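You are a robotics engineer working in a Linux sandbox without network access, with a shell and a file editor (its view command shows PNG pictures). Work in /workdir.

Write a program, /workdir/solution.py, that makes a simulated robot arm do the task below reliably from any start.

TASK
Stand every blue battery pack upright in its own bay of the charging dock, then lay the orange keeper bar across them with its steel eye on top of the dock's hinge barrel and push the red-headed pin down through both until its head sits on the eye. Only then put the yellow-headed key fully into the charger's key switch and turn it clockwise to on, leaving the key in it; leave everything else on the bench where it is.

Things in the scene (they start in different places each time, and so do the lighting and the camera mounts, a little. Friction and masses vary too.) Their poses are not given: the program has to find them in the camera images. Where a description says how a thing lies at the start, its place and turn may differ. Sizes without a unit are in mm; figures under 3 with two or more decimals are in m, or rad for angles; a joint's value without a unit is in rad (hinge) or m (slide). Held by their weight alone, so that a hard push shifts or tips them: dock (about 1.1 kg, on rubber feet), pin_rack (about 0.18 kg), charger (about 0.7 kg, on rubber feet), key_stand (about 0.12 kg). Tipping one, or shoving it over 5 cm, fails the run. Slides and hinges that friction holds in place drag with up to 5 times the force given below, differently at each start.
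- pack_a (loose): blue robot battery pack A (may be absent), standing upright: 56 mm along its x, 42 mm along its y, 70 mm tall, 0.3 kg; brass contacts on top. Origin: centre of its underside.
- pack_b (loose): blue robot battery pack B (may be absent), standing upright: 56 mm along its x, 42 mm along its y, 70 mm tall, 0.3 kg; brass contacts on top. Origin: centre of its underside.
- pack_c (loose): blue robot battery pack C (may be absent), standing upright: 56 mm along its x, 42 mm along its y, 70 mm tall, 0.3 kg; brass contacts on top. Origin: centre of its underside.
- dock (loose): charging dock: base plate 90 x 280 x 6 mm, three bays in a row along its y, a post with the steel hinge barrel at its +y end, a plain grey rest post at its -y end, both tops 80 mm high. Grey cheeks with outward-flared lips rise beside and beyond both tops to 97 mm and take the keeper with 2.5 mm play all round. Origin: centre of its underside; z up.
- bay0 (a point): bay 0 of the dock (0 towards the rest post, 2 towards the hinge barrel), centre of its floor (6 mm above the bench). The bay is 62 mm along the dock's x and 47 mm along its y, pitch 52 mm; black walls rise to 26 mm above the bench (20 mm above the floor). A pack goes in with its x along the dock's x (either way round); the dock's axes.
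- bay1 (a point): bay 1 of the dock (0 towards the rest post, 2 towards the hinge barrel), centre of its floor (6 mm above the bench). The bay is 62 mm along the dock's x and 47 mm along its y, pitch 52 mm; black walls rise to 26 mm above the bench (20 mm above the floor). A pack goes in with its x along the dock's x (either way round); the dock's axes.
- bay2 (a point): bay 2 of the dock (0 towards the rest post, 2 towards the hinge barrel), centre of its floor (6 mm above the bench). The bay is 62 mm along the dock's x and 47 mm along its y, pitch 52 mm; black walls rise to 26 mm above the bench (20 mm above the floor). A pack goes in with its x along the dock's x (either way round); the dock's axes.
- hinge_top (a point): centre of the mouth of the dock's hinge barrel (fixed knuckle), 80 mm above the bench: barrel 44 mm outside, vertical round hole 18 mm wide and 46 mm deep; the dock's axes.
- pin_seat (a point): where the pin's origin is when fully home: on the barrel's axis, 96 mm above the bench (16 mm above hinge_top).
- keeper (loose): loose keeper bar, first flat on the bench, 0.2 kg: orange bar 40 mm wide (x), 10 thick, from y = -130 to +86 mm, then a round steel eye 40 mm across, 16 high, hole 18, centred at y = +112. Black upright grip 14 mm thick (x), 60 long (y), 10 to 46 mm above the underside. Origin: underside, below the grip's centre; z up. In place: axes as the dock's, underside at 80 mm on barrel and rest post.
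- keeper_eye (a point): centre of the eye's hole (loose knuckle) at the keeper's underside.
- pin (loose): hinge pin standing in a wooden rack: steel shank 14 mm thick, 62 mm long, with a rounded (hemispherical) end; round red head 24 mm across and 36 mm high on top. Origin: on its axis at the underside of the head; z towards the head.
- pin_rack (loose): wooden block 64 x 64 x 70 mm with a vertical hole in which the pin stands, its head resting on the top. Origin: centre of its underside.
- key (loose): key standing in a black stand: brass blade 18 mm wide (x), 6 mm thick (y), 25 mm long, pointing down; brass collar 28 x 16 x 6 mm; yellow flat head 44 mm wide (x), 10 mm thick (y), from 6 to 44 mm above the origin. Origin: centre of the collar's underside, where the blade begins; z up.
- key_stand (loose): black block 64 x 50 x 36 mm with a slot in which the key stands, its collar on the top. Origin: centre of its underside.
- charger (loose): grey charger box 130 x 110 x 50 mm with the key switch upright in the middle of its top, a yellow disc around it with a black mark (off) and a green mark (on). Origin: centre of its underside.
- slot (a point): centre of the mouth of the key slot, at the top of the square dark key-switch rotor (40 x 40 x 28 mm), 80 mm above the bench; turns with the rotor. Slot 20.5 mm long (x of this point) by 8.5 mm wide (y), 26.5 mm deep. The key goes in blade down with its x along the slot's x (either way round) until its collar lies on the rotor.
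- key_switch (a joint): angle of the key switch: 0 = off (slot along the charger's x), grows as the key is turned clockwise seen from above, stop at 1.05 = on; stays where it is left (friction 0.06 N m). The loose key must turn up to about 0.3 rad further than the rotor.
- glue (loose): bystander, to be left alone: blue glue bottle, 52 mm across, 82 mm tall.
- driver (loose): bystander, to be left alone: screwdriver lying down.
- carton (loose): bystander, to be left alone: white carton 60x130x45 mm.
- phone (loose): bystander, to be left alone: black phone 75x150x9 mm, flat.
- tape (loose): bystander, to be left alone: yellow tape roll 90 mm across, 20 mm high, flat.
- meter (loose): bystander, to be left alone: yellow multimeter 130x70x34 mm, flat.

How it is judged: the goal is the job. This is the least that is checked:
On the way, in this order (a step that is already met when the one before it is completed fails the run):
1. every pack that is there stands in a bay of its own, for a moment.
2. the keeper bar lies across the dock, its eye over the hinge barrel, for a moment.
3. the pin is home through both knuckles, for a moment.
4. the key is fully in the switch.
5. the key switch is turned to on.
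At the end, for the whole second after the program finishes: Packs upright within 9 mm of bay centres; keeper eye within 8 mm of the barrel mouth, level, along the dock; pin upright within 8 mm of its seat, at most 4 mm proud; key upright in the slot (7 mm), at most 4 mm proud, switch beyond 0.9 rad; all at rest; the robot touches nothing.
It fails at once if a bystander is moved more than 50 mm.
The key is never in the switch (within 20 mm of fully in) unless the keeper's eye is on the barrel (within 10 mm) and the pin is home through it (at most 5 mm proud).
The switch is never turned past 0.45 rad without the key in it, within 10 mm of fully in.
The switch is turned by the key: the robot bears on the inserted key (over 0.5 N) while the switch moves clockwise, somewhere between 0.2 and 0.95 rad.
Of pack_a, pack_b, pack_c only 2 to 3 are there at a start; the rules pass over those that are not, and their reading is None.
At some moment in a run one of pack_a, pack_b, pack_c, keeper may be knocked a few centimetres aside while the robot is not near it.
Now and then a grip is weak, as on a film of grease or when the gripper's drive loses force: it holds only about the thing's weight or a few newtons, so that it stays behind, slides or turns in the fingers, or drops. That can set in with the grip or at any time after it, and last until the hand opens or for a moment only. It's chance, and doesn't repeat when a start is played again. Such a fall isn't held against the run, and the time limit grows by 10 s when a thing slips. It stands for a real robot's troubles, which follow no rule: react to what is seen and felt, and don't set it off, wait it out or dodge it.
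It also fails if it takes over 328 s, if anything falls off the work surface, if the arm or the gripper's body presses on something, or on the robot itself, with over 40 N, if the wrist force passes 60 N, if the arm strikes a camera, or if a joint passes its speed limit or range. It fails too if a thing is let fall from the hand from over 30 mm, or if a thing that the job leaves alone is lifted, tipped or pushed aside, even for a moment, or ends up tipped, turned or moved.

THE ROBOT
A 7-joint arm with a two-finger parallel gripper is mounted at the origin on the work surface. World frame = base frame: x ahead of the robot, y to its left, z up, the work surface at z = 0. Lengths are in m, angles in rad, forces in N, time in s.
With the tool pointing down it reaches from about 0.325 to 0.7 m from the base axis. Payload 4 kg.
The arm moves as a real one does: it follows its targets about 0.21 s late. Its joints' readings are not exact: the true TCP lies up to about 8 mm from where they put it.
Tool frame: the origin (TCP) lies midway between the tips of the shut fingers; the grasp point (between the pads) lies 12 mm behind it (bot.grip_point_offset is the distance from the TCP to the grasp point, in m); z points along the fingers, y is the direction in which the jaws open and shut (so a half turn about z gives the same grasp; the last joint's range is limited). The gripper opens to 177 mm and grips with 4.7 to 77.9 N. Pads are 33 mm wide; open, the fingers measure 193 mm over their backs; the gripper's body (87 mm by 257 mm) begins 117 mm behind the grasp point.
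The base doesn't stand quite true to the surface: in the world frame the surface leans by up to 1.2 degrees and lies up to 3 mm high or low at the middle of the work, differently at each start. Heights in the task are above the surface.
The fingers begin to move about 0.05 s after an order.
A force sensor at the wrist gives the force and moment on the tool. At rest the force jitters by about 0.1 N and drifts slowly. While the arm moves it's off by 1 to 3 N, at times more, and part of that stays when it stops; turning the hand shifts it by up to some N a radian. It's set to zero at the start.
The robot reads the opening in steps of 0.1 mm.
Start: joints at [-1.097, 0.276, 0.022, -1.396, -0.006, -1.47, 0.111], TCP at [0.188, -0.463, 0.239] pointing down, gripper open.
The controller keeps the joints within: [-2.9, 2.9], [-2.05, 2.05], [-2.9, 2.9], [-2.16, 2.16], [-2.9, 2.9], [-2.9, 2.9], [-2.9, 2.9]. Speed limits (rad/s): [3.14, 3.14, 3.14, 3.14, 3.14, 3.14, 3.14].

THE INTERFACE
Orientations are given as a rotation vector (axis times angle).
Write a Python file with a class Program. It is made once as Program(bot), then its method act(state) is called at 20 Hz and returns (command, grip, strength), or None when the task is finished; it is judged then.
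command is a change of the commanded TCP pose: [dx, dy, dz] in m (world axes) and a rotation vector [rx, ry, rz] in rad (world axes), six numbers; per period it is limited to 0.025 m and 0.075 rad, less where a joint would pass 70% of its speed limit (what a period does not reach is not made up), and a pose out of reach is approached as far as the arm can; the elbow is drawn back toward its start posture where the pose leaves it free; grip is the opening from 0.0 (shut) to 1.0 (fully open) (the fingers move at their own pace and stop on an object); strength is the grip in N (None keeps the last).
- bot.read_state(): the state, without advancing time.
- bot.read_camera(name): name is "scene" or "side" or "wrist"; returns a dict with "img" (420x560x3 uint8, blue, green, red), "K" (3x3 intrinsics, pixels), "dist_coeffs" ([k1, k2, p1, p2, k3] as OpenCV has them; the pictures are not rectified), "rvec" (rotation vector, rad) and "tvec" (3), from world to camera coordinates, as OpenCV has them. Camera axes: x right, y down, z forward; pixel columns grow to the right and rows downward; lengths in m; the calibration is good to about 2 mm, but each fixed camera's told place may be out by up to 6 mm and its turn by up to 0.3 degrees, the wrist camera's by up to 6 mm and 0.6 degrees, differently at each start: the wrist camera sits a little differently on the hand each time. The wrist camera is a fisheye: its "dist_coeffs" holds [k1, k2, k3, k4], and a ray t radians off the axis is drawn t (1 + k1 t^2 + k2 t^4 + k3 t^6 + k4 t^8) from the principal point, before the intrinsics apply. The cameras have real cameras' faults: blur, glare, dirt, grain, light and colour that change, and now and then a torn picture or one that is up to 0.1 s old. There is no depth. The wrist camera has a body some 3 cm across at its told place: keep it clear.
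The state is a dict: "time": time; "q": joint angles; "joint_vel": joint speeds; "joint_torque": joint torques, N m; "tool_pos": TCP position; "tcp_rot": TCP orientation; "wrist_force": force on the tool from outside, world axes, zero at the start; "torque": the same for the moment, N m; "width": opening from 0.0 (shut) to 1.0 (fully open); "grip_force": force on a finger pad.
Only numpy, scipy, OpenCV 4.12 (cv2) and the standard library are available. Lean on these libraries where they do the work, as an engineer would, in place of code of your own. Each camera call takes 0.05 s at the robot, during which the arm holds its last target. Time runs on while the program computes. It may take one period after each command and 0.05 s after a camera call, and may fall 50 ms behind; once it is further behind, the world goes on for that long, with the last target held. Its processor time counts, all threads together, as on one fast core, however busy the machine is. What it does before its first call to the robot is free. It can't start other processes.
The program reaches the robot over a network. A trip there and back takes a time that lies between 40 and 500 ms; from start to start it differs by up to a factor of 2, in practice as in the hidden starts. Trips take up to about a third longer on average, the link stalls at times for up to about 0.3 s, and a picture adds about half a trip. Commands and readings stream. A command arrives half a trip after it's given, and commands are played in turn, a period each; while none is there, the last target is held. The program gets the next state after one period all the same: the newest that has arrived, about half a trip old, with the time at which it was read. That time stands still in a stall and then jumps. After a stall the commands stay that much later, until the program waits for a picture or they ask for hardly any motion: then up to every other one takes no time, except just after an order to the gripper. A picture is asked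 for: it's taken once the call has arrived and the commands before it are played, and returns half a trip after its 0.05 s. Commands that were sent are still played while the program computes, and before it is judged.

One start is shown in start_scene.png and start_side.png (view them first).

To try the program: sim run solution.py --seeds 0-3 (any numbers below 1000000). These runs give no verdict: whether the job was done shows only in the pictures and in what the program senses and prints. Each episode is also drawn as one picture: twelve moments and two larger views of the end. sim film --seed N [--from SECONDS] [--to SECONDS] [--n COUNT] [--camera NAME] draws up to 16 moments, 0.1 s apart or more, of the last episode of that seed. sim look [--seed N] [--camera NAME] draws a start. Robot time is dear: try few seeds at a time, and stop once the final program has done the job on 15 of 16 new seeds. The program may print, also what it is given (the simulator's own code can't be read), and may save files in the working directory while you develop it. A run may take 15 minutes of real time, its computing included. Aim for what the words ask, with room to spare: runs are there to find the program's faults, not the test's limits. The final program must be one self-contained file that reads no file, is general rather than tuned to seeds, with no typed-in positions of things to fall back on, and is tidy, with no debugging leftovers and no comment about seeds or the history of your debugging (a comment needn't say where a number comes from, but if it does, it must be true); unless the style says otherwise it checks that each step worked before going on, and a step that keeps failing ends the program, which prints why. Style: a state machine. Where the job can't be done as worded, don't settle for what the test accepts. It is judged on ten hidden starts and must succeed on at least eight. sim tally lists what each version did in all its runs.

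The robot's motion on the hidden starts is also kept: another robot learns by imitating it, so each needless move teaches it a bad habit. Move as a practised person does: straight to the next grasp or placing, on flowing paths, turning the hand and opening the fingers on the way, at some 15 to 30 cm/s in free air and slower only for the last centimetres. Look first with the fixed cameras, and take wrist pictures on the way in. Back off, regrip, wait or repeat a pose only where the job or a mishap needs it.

View /workdir/start_scene.png

View /workdir/start_side.png

```bash
cd /workdir; ls -la; sim --help; sim run --help; sim look --help; sim film --help; nproc; free -g; python3 -c "import numpy, scipy, cv2, sys; print(numpy.__version__, scipy.__version__, cv2.__version__, sys.version)"; pip list 2>/dev/null
```

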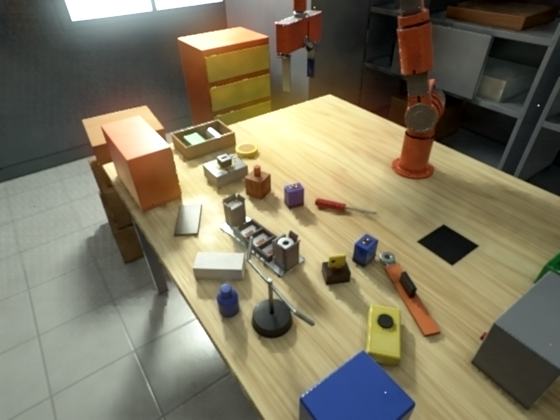

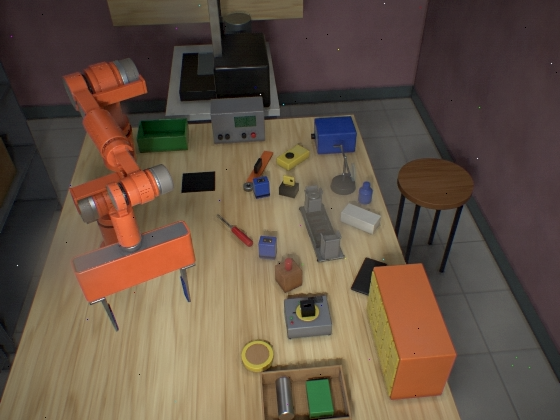

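```text
total 612
drwxr-xr-x  3 agent agent   4096 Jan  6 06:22 .
drwxr-xr-x 23 root  root    4096 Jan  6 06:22 ..
drwxr-xr-x  2 agent agent   4096 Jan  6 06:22 pics
-rw-r--r--  1 agent agent 308085 Jan  1  1970 start_scene.png
-rw-r--r--  1 agent agent 299049 Jan  1  1970 start_side.png
usage: sim [-h] {run,look,film,tally} ...

positional arguments:
  {run,look,film,tally}

options:
  -h, --help            show this help message and exit
usage: sim run [-h] [--seeds SEEDS] [--film] program

positional arguments:
  program

options:
  -h, --help     show this help message and exit
  --seeds SEEDS
  --film
usage: sim look [-h] [--seed SEED] [--camera CAMERA]

options:
  -h, --help       show this help message and exit
  --seed SEED
  --camera CAMERA
usage: sim film [-h] [--seed SEED] [--from START] [--to STOP] [--n N]
                [--camera CAMERA]

options:
  -h, --help       show this help message and exit
  --seed SEED
  --from START
  --to STOP
  --n N
  --camera CAMERA
4
               total        used        free      shared  buff/cache   available
Mem:               7           0           7           0           0           7
Swap:              0           0           0
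2.3.5 1.16.1 4.12.0 3.13.15 (main, Aug  5 2026, 12:25:43) [GCC 15.3.0]
```

```bash
cd /workdir; ls pics; for s in 0 1 2; do time sim look --seed $s; done; sim look --seed 0 --camera wrist; ls -la pics; sim tally; which gcc g++ cc; python3 -c "import matplotlib" ; python3 -c "import mujoco"; python3 -c "import PIL"
```

```text
picture: /workdir/pics/look_1.png
picture: /workdir/pics/look_2.png
picture: /workdir/pics/look_3.png
picture: /workdir/pics/look_4.png
total 1244
drwxr-xr-x 2 agent agent   4096 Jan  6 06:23 .
drwxr-xr-x 3 agent agent   4096 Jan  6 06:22 ..
-rw-r--r-- 1 agent agent 335981 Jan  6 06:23 look_1.png
-rw-r--r-- 1 agent agent 294933 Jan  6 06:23 look_2.png
-rw-r--r-- 1 agent agent 302697 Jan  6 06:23 look_3.png
-rw-r--r-- 1 agent agent 321901 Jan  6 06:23 look_4.png
no runs yet

real	0m7.306s
user	0m0.073s
sys	0m0.025s

real	0m6.472s
user	0m0.073s
sys	0m0.013s

real	0m6.342s
user	0m0.060s
sys	0m0.036s
which: no gcc in (/usr/local/sbin:/usr/local/bin:/usr/sbin:/usr/bin:/sbin:/bin)
which: no g++ in (/usr/local/sbin:/usr/local/bin:/usr/sbin:/usr/bin:/sbin:/bin)
which: no cc in (/usr/local/sbin:/usr/local/bin:/usr/sbin:/usr/bin:/sbin:/bin)
Traceback (most recent call last):
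  File "<string>", line 1, in <module>
    import matplotlib
ModuleNotFoundError: No module named 'matplotlib'
```

View /workdir/pics/look_1.png

View /workdir/pics/look_2.png

View /workdir/pics/look_3.png

View /workdir/pics/look_4.png

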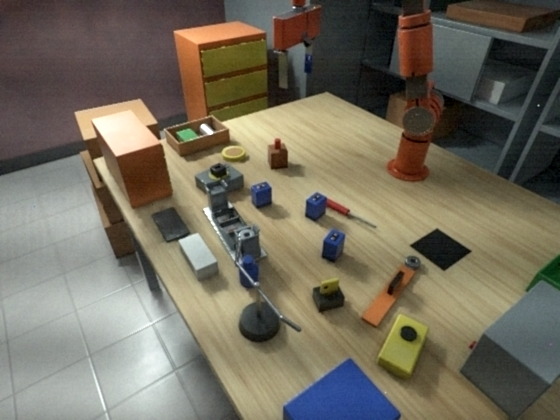

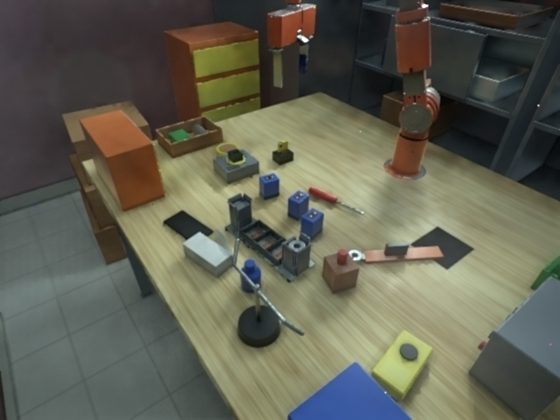

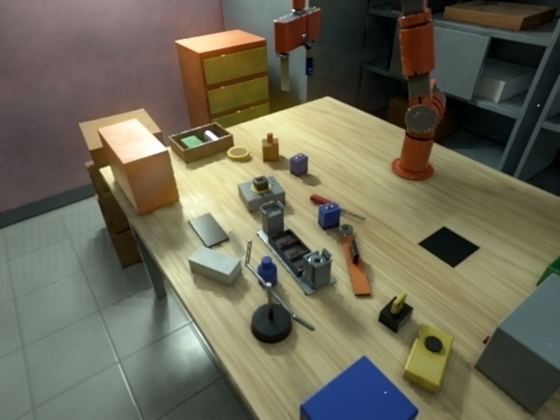

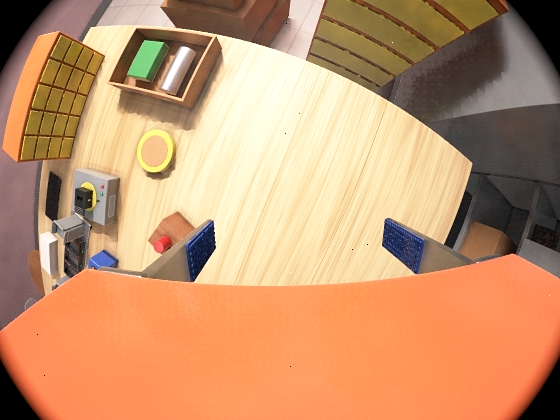

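```bash
mkdir -p /workdir/dev/data; cd /workdir; cat > dev/probe.py <<'EOF'
import numpy as np, cv2, pickle, time, os
from scipy.spatial.transform import Rotation as Rot
np.set_printoptions(precision=4, suppress=True, linewidth=200)
class Program:
    def __init__(s, bot):
        s.bot=bot; s.log=[]; s.pics=[]
        s.g=s.run()
        s.tag=str(int(time.time()*1000)%10**9)
    def act(s, st):
        s.st=st; s.log.append(dict(st, cp=getattr(s,'p',np.zeros(3)).copy()))
        try: return next(s.g)
        except StopIteration:
            pickle.dump(dict(log=s.log,pics=s.pics),open('/workdir/dev/data/probe_%s.pkl'%s.tag,'wb')); print('saved',s.tag)
            return None
    def pic(s,n):
        t0=s.bot.read_state()['time']
        c=s.bot.read_camera(n); st=s.bot.read_state()
        s.pics.append((n,c,st)); print(n,t0,st['time'])
        return c
    def move(s,p,R,T,g):
        n=int(T*20); p0=s.p.copy(); rv=(R*s.R.inv()).as_rotvec(); u0=0
        for i in range(1,n+1):
            u=i/n; u=u*u*(3-2*u)
            s.p=p0+(p-p0)*u
            yield np.r_[(p-p0)*(u-u0), rv*(u-u0)], g, 20
            u0=u
        s.R=R
        for i in range(12): yield np.zeros(6), g, 20
    def run(s):
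        print(s.st, s.bot.grip_point_offset, [a for a in dir(s.bot) if a[0]!='_'])
        for n in ['scene','side','wrist','scene','side']:
            c=s.pic(n); print({k:v for k,v in c.items() if k!='img'})
        s.p=np.array(s.st['tool_pos']); s.R=Rot.from_rotvec(s.st['tcp_rot']); print(s.R.as_matrix())
        R0=s.R
        for p,a,g in [((0.38,-0.2,0.22),0.6,.5),((0.42,0,0.22),1.2,.5),((0.42,0.2,0.22),1.6,.5),((0.5,0.0,0.17),1.2,.3)]:
            yield from s.move(np.array(p),Rot.from_rotvec([0,0,a])*R0,1.5,g)
            s.pic('wrist'); print(s.st['q'],s.st['tool_pos'],s.st['wrist_force'])
        s.pic('scene'); s.pic('side')
EOF
time sim run dev/probe.py --seeds 0
```

```text
seed 0: ran (12.47 s)
  peaks (forces smoothed over 0.04 s; joint_speed as a share of its limit): {'wrist_N': 1.29, 'joint_speed': 0.17}
  printed:
    {'time': 0.0, 'q': array([-1.0952,  0.2797,  0.0262, -1.4   , -0.004 , -1.4711,  0.1114]), 'joint_vel': array([ 0.0022,  0.0034, -0.0008, -0.0028,  0.0026,  0.0021, -0.0002]), 'joint_torque': array([ -0.0996, -21.1151,  -0.7834,  11.7342,  -1.023 ,   0.0788,   0.0222]), 'tool_pos': array([ 0.1899, -0.4604,  0.2349]), 'tcp_rot': array([-2.6037,  1.7452,  0.0104]), 'wrist_force': array([0., 0., 0.]), 'torque': array([-0.0014, -0.0009, -0.002 ]), 'grip_force': 0.0, 'width': 0.9999098083427284} 0.0115 ['MotionError', 'grip_point_offset', 'read_camera', 'read_state']
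    scene 0.0 0.175
    {'K': array([[370.37,   0.  , 279.5 ],
           [  0.  , 370.37, 209.5 ],
           [  0.  ,   0.  ,   1.  ]]), 'dist_coeffs': array([-0.05,  0.06,  0.  ,  0.  ,  0.  ]), 'rvec': array([ 0.7846,  2.5033, -1.166 ]), 'tvec': array([ 0.4717, -0.1423,  1.3837])}
    side 0.175 0.425
    {'K': array([[525.7875,   0.    , 290.0875],
           [  0.    , 525.7875, 220.175 ],
           [  0.    ,   0.    ,   1.    ]]), 'dist_coeffs': array([0.0297, 0.    , 0.    , 0.    , 0.    ]), 'rvec': array([ 2.3065, -0.0977,  0.0494]), 'tvec': array([-0.5878,  0.0825,  1.8163])}
    wrist 0.425 0.6667
    {'K': array([[232.0019,   0.    , 276.4025],
           [  0.    , 232.2906, 208.8438],
           [  0.    ,   0.    ,   1.    ]]), 'dist_coeffs': array([-0.0184, -0.0012, -0.0013,  0.    ]), 'rvec': array([-0.5955,  3.0279,  0.3194]), 'tvec': array([0.0266, 0.459 , 0.5663])}
    scene 0.6667 0.9167
    {'K': array([[370.37,   0.  , 279.5 ],
           [  0.  , 370.37, 209.5 ],
           [  0.  ,   0.  ,   1.  ]]), 'dist_coeffs': array([-0.05,  0.06,  0.  ,  0.  ,  0.  ]), 'rvec': array([ 0.7846,  2.5033, -1.166 ]), 'tvec': array([ 0.4717, -0.1423,  1.3837])}
    side 0.9167 1.1667
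    {'K': array([[525.7875,   0.    , 290.0875],
           [  0.    , 525.7875, 220.175 ],
           [  0.    ,   0.    ,   1.    ]]), 'dist_coeffs': array([0.0297, 0.    , 0.    , 0.    , 0.    ]), 'rvec': array([ 2.3065, -0.0977,  0.0494]), 'tvec': array([-0.5878,  0.0825,  1.8163])}
    [[ 0.38   -0.925  -0.0016]
     [-0.9249 -0.38    0.0096]
     [-0.0094 -0.0022 -1.    ]]
    wrist 3.275 3.5167
    [-0.5562  0.0938  0.2082 -1.6595 -0.0204 -1.3925  0.2412] [ 0.3765 -0.2028  0.2232] [-2.8351 -0.2187 -0.4568]
    wrist 5.6167 5.8667
    [-0.1023  0.0654  0.2409 -1.6899 -0.0159 -1.3877  0.1272] [ 0.4179 -0.0032  0.2236] [-5.2743 -2.0644 -0.5459]
    wrist 7.9667 8.2167
    [ 0.3379  0.1602  0.2587 -1.581  -0.0435 -1.4057  0.1869] [0.4183 0.1961 0.2238] [-5.7803 -3.9001 -0.667 ]
    wrist 10.3167 10.6083
    [ 0.1147  0.3041 -0.0168 -1.5357  0.0053 -1.3017  0.0815] [ 0.4977 -0.0021  0.1738] [-5.0665 -2.3938 -0.5845]
    scene 10.6083 10.85
    side 10.85 11.1
    saved 216657954
seed 0 drawn, picture: /workdir/pics/film_1_0.png
1 run

real	0m29.793s
user	0m0.042s
sys	0m0.032s
```

```bash
cd /workdir; cat > dev/show.py <<'EOF'
import pickle,sys,cv2,numpy as np
from scipy.spatial.transform import Rotation as Rot
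np.set_printoptions(precision=4, suppress=True, linewidth=200)
d=pickle.load(open(sys.argv[1],'rb'))
ims=[]
for n,c,st in d['pics']:
    R=Rot.from_rotvec(c['rvec']).as_matrix(); C=-R.T@c['tvec']
    if n=='wrist':
        Rt=Rot.from_rotvec(st['tcp_rot']).as_matrix()
        print(n,Rt.T@(C-st['tool_pos']),(Rt.T@R.T).ravel()); ims.append(c['img'])
    else: print(n,C)
cv2.imwrite('dev/v.png',cv2.resize(np.vstack([np.hstack(ims[1:3]),np.hstack(ims[3:5])]),None,fx=1.6,fy=1.6,interpolation=cv2.INTER_CUBIC))
for s in d['log'][:60]: print(round(s['time'],3),s['cp'],s['tool_pos'],s['wrist_force'])
EOF
python3 dev/show.py dev/data/probe_*.pkl
```

View /workdir/dev/v.png

View /workdir/pics/film_1_0.png

```text
scene [1.0608 0.6645 0.7685]
side [ 0.4684 -1.3346  1.2848]
wrist [ 0.0669 -0.0249 -0.2241] [-0.0016 -0.98   -0.199   1.     -0.0018  0.0006 -0.0009 -0.199   0.98  ]
scene [1.0608 0.6645 0.7685]
side [ 0.4684 -1.3346  1.2848]
wrist [ 0.0667 -0.025  -0.2239] [-0.002  -0.9799 -0.1995  1.     -0.002   0.0001 -0.0005 -0.1995  0.9799]
wrist [ 0.0669 -0.025  -0.2241] [-0.0017 -0.98   -0.199   1.     -0.0018  0.0002 -0.0005 -0.199   0.98  ]
wrist [ 0.0669 -0.0248 -0.2241] [-0.0017 -0.98   -0.1989  1.     -0.0019  0.0011 -0.0015 -0.1989  0.98  ]
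wrist [ 0.0669 -0.0258 -0.2241] [-0.     -0.98   -0.199   1.     -0.0002  0.0009 -0.0009 -0.199   0.98  ]
scene [1.0608 0.6645 0.7685]
side [ 0.4684 -1.3346  1.2848]
0.0 [0. 0. 0.] [ 0.1899 -0.4604  0.2349] [0. 0. 0.]
1.217 [ 0.1905 -0.4595  0.2348] [ 0.1899 -0.4603  0.2348] [ 0.1017 -0.0836 -0.6887]
1.275 [ 0.1923 -0.457   0.2347] [ 0.1899 -0.4603  0.2348] [ 0.0962 -0.1966 -0.5758]
1.317 [ 0.1952 -0.4531  0.2345] [ 0.1899 -0.4603  0.2348] [ 0.0449 -0.1534 -0.6868]
1.367 [ 0.1991 -0.4477  0.2342] [ 0.1899 -0.4603  0.2348] [-0.0398  0.0404 -0.5573]
1.417 [ 0.204  -0.4411  0.2338] [ 0.1899 -0.4603  0.2348] [ 0.0686 -0.0649 -0.6154]
1.467 [ 0.2097 -0.4333  0.2333] [ 0.1899 -0.4603  0.2348] [ 0.1248 -0.2383 -0.785 ]
1.517 [ 0.2161 -0.4244  0.2328] [ 0.1902 -0.4603  0.235 ] [ 0.1294  0.0622 -0.7239]
1.575 [ 0.2232 -0.4147  0.2323] [ 0.1902 -0.4594  0.2354] [-1.2015 -1.0185 -0.6565]
1.617 [ 0.2309 -0.4041  0.2317] [ 0.1907 -0.4569  0.2358] [-1.0421 -0.0136 -0.2775]
1.675 [ 0.2392 -0.3929  0.231 ] [ 0.1939 -0.452   0.2362] [-1.2592 -0.8356 -0.5605]
1.725 [ 0.2478 -0.381   0.2303] [ 0.1985 -0.4464  0.2363] [-0.5143  0.2218 -0.9375]
1.767 [ 0.2568 -0.3687  0.2296] [ 0.2033 -0.4406  0.2363] [-1.1487  0.8485 -1.2891]
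1.817 [ 0.266  -0.3561  0.2289] [ 0.2102 -0.4326  0.2362] [-1.0811 -0.0085 -1.3184]
1.875 [ 0.2754 -0.3432  0.2282] [ 0.2195 -0.4219  0.2358] [-0.5013 -0.4462 -0.4875]
1.917 [ 0.2849 -0.3302  0.2274] [ 0.2264 -0.4135  0.2354] [ 0.4269  0.0542 -0.2579]
1.967 [ 0.2944 -0.3172  0.2267] [ 0.2344 -0.403   0.235 ] [ 0.2158 -0.7411 -0.8494]
2.017 [ 0.3038 -0.3043  0.226 ] [ 0.2424 -0.392   0.2344] [-0.9534 -0.1561 -0.4826]
2.067 [ 0.3131 -0.2916  0.2252] [ 0.2507 -0.3806  0.2338] [-1.0186 -0.6555 -1.1289]
2.117 [ 0.3221 -0.2793  0.2245] [ 0.2593 -0.3688  0.2332] [-2.2664 -0.4852  0.3528]
2.175 [ 0.3307 -0.2675  0.2239] [ 0.27   -0.3543  0.2325] [-2.5298  0.1851 -0.5879]
2.217 [ 0.3389 -0.2562  0.2232] [ 0.2778 -0.3437  0.2319] [-2.7308 -0.8875 -0.3806]
2.267 [ 0.3467 -0.2457  0.2226] [ 0.2872 -0.3308  0.2312] [-1.9058  0.7638  0.1415]
2.325 [ 0.3538 -0.2359  0.2221] [ 0.2985 -0.3156  0.2304] [-1.6833  1.1615 -0.0679]
2.367 [ 0.3602 -0.2271  0.2215] [ 0.3066 -0.3046  0.2298] [-1.5823  1.1384 -1.1661]
2.417 [ 0.3659 -0.2193  0.2211] [ 0.3153 -0.2923  0.2291] [-1.672   0.4524 -0.5269]
2.467 [ 0.3708 -0.2127  0.2207] [ 0.3238 -0.2803  0.2284] [-2.0218  0.6612 -0.5263]
2.517 [ 0.3747 -0.2073  0.2204] [ 0.332  -0.2687  0.2278] [-2.8009 -0.0408 -0.9804]
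2.567 [ 0.3776 -0.2033  0.2202] [ 0.3398 -0.2577  0.2271] [-2.0323  0.0643 -0.1526]
2.617 [ 0.3794 -0.2008  0.22  ] [ 0.347  -0.2474  0.2266] [-2.3363  0.2505 -0.8531]
2.667 [ 0.38 -0.2   0.22] [ 0.3536 -0.2379  0.226 ] [-2.2656  0.5719 -0.9664]
2.725 [ 0.38 -0.2   0.22] [ 0.3605 -0.228   0.2255] [-1.7411  0.9157 -1.8553]
2.775 [ 0.38 -0.2   0.22] [ 0.3655 -0.2207  0.2252] [-1.8307  1.0391 -1.9048]
2.825 [ 0.38 -0.2   0.22] [ 0.3697 -0.2146  0.2251] [-2.3884  0.9824 -0.4167]
2.875 [ 0.38 -0.2   0.22] [ 0.3726 -0.2102  0.2252] [-2.0931  0.2284 -0.7295]
2.917 [ 0.38 -0.2   0.22] [ 0.3742 -0.2075  0.2252] [-2.2388  0.1694 -0.6721]
2.975 [ 0.38 -0.2   0.22] [ 0.376  -0.2045  0.2248] [-2.2633  0.6348 -0.7125]
3.025 [ 0.38 -0.2   0.22] [ 0.3765 -0.2031  0.2243] [-2.6824 -0.211  -0.4281]
3.067 [ 0.38 -0.2   0.22] [ 0.3765 -0.2026  0.2238] [-2.3954  0.1824 -0.7866]
3.125 [ 0.38 -0.2   0.22] [ 0.3763 -0.2024  0.2232] [-2.7387 -0.0767 -1.2211]
3.167 [ 0.38 -0.2   0.22] [ 0.3762 -0.2023  0.223 ] [-2.9899 -0.3068 -1.1799]
3.217 [ 0.38 -0.2   0.22] [ 0.3763 -0.2025  0.2231] [-2.8127 -0.543  -0.592 ]
3.275 [ 0.38 -0.2   0.22] [ 0.3765 -0.2028  0.2232] [-2.8351 -0.2187 -0.4568]
3.567 [ 0.3801 -0.1993  0.22  ] [ 0.3773 -0.2038  0.2236] [-3.297  -0.219  -0.5555]
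3.625 [ 0.3805 -0.1975  0.22  ] [ 0.3774 -0.2036  0.2236] [-3.2681 -0.1737 -0.945 ]
3.667 [ 0.3811 -0.1944  0.22  ] [ 0.3775 -0.2035  0.2236] [-3.1775 -0.1411 -0.8563]
3.717 [ 0.3819 -0.1903  0.22  ] [ 0.3776 -0.2034  0.2236] [-3.2105 -0.0754 -0.88  ]
3.767 [ 0.383  -0.1852  0.22  ] [ 0.3776 -0.2033  0.2236] [-3.1422 -0.3043 -0.7661]
3.817 [ 0.3842 -0.1792  0.22  ] [ 0.3777 -0.2029  0.2236] [-2.7893 -0.4599 -0.7249]
3.867 [ 0.3855 -0.1724  0.22  ] [ 0.378  -0.2021  0.2236] [-3.089  -0.3929 -0.8632]
3.925 [ 0.387  -0.1649  0.22  ] [ 0.3787 -0.2006  0.2236] [-3.5509 -0.1003 -0.8405]
3.967 [ 0.3886 -0.1568  0.22  ] [ 0.3795 -0.1992  0.2236] [-3.1599 -0.3918 -1.2001]
4.017 [ 0.3904 -0.1481  0.22  ] [ 0.3804 -0.1969  0.2237] [-3.203   0.0599  0.0147]
4.067 [ 0.3922 -0.1391  0.22  ] [ 0.3804 -0.1934  0.2237] [-3.2198 -0.849   0.1723]
4.125 [ 0.3941 -0.1296  0.22  ] [ 0.3804 -0.1878  0.2237] [-3.5515 -2.7678 -0.8371]
4.167 [ 0.396  -0.1199  0.22  ] [ 0.381  -0.1817  0.2237] [-3.603  -1.7571 -0.771 ]
4.217 [ 0.398 -0.11   0.22 ] [ 0.3824 -0.1737  0.2237] [-3.5774 -1.2876  0.1816]
4.275 [ 0.4  -0.1   0.22] [ 0.3849 -0.1642  0.2237] [-3.1702 -0.8046  0.0663]
4.317 [ 0.402 -0.09   0.22 ] [ 0.3866 -0.1571  0.2237] [-3.6131 -0.5662 -0.5931]
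4.367 [ 0.404  -0.0801  0.22  ] [ 0.3886 -0.1481  0.2238] [-4.5603 -0.4599 -1.1609]
```

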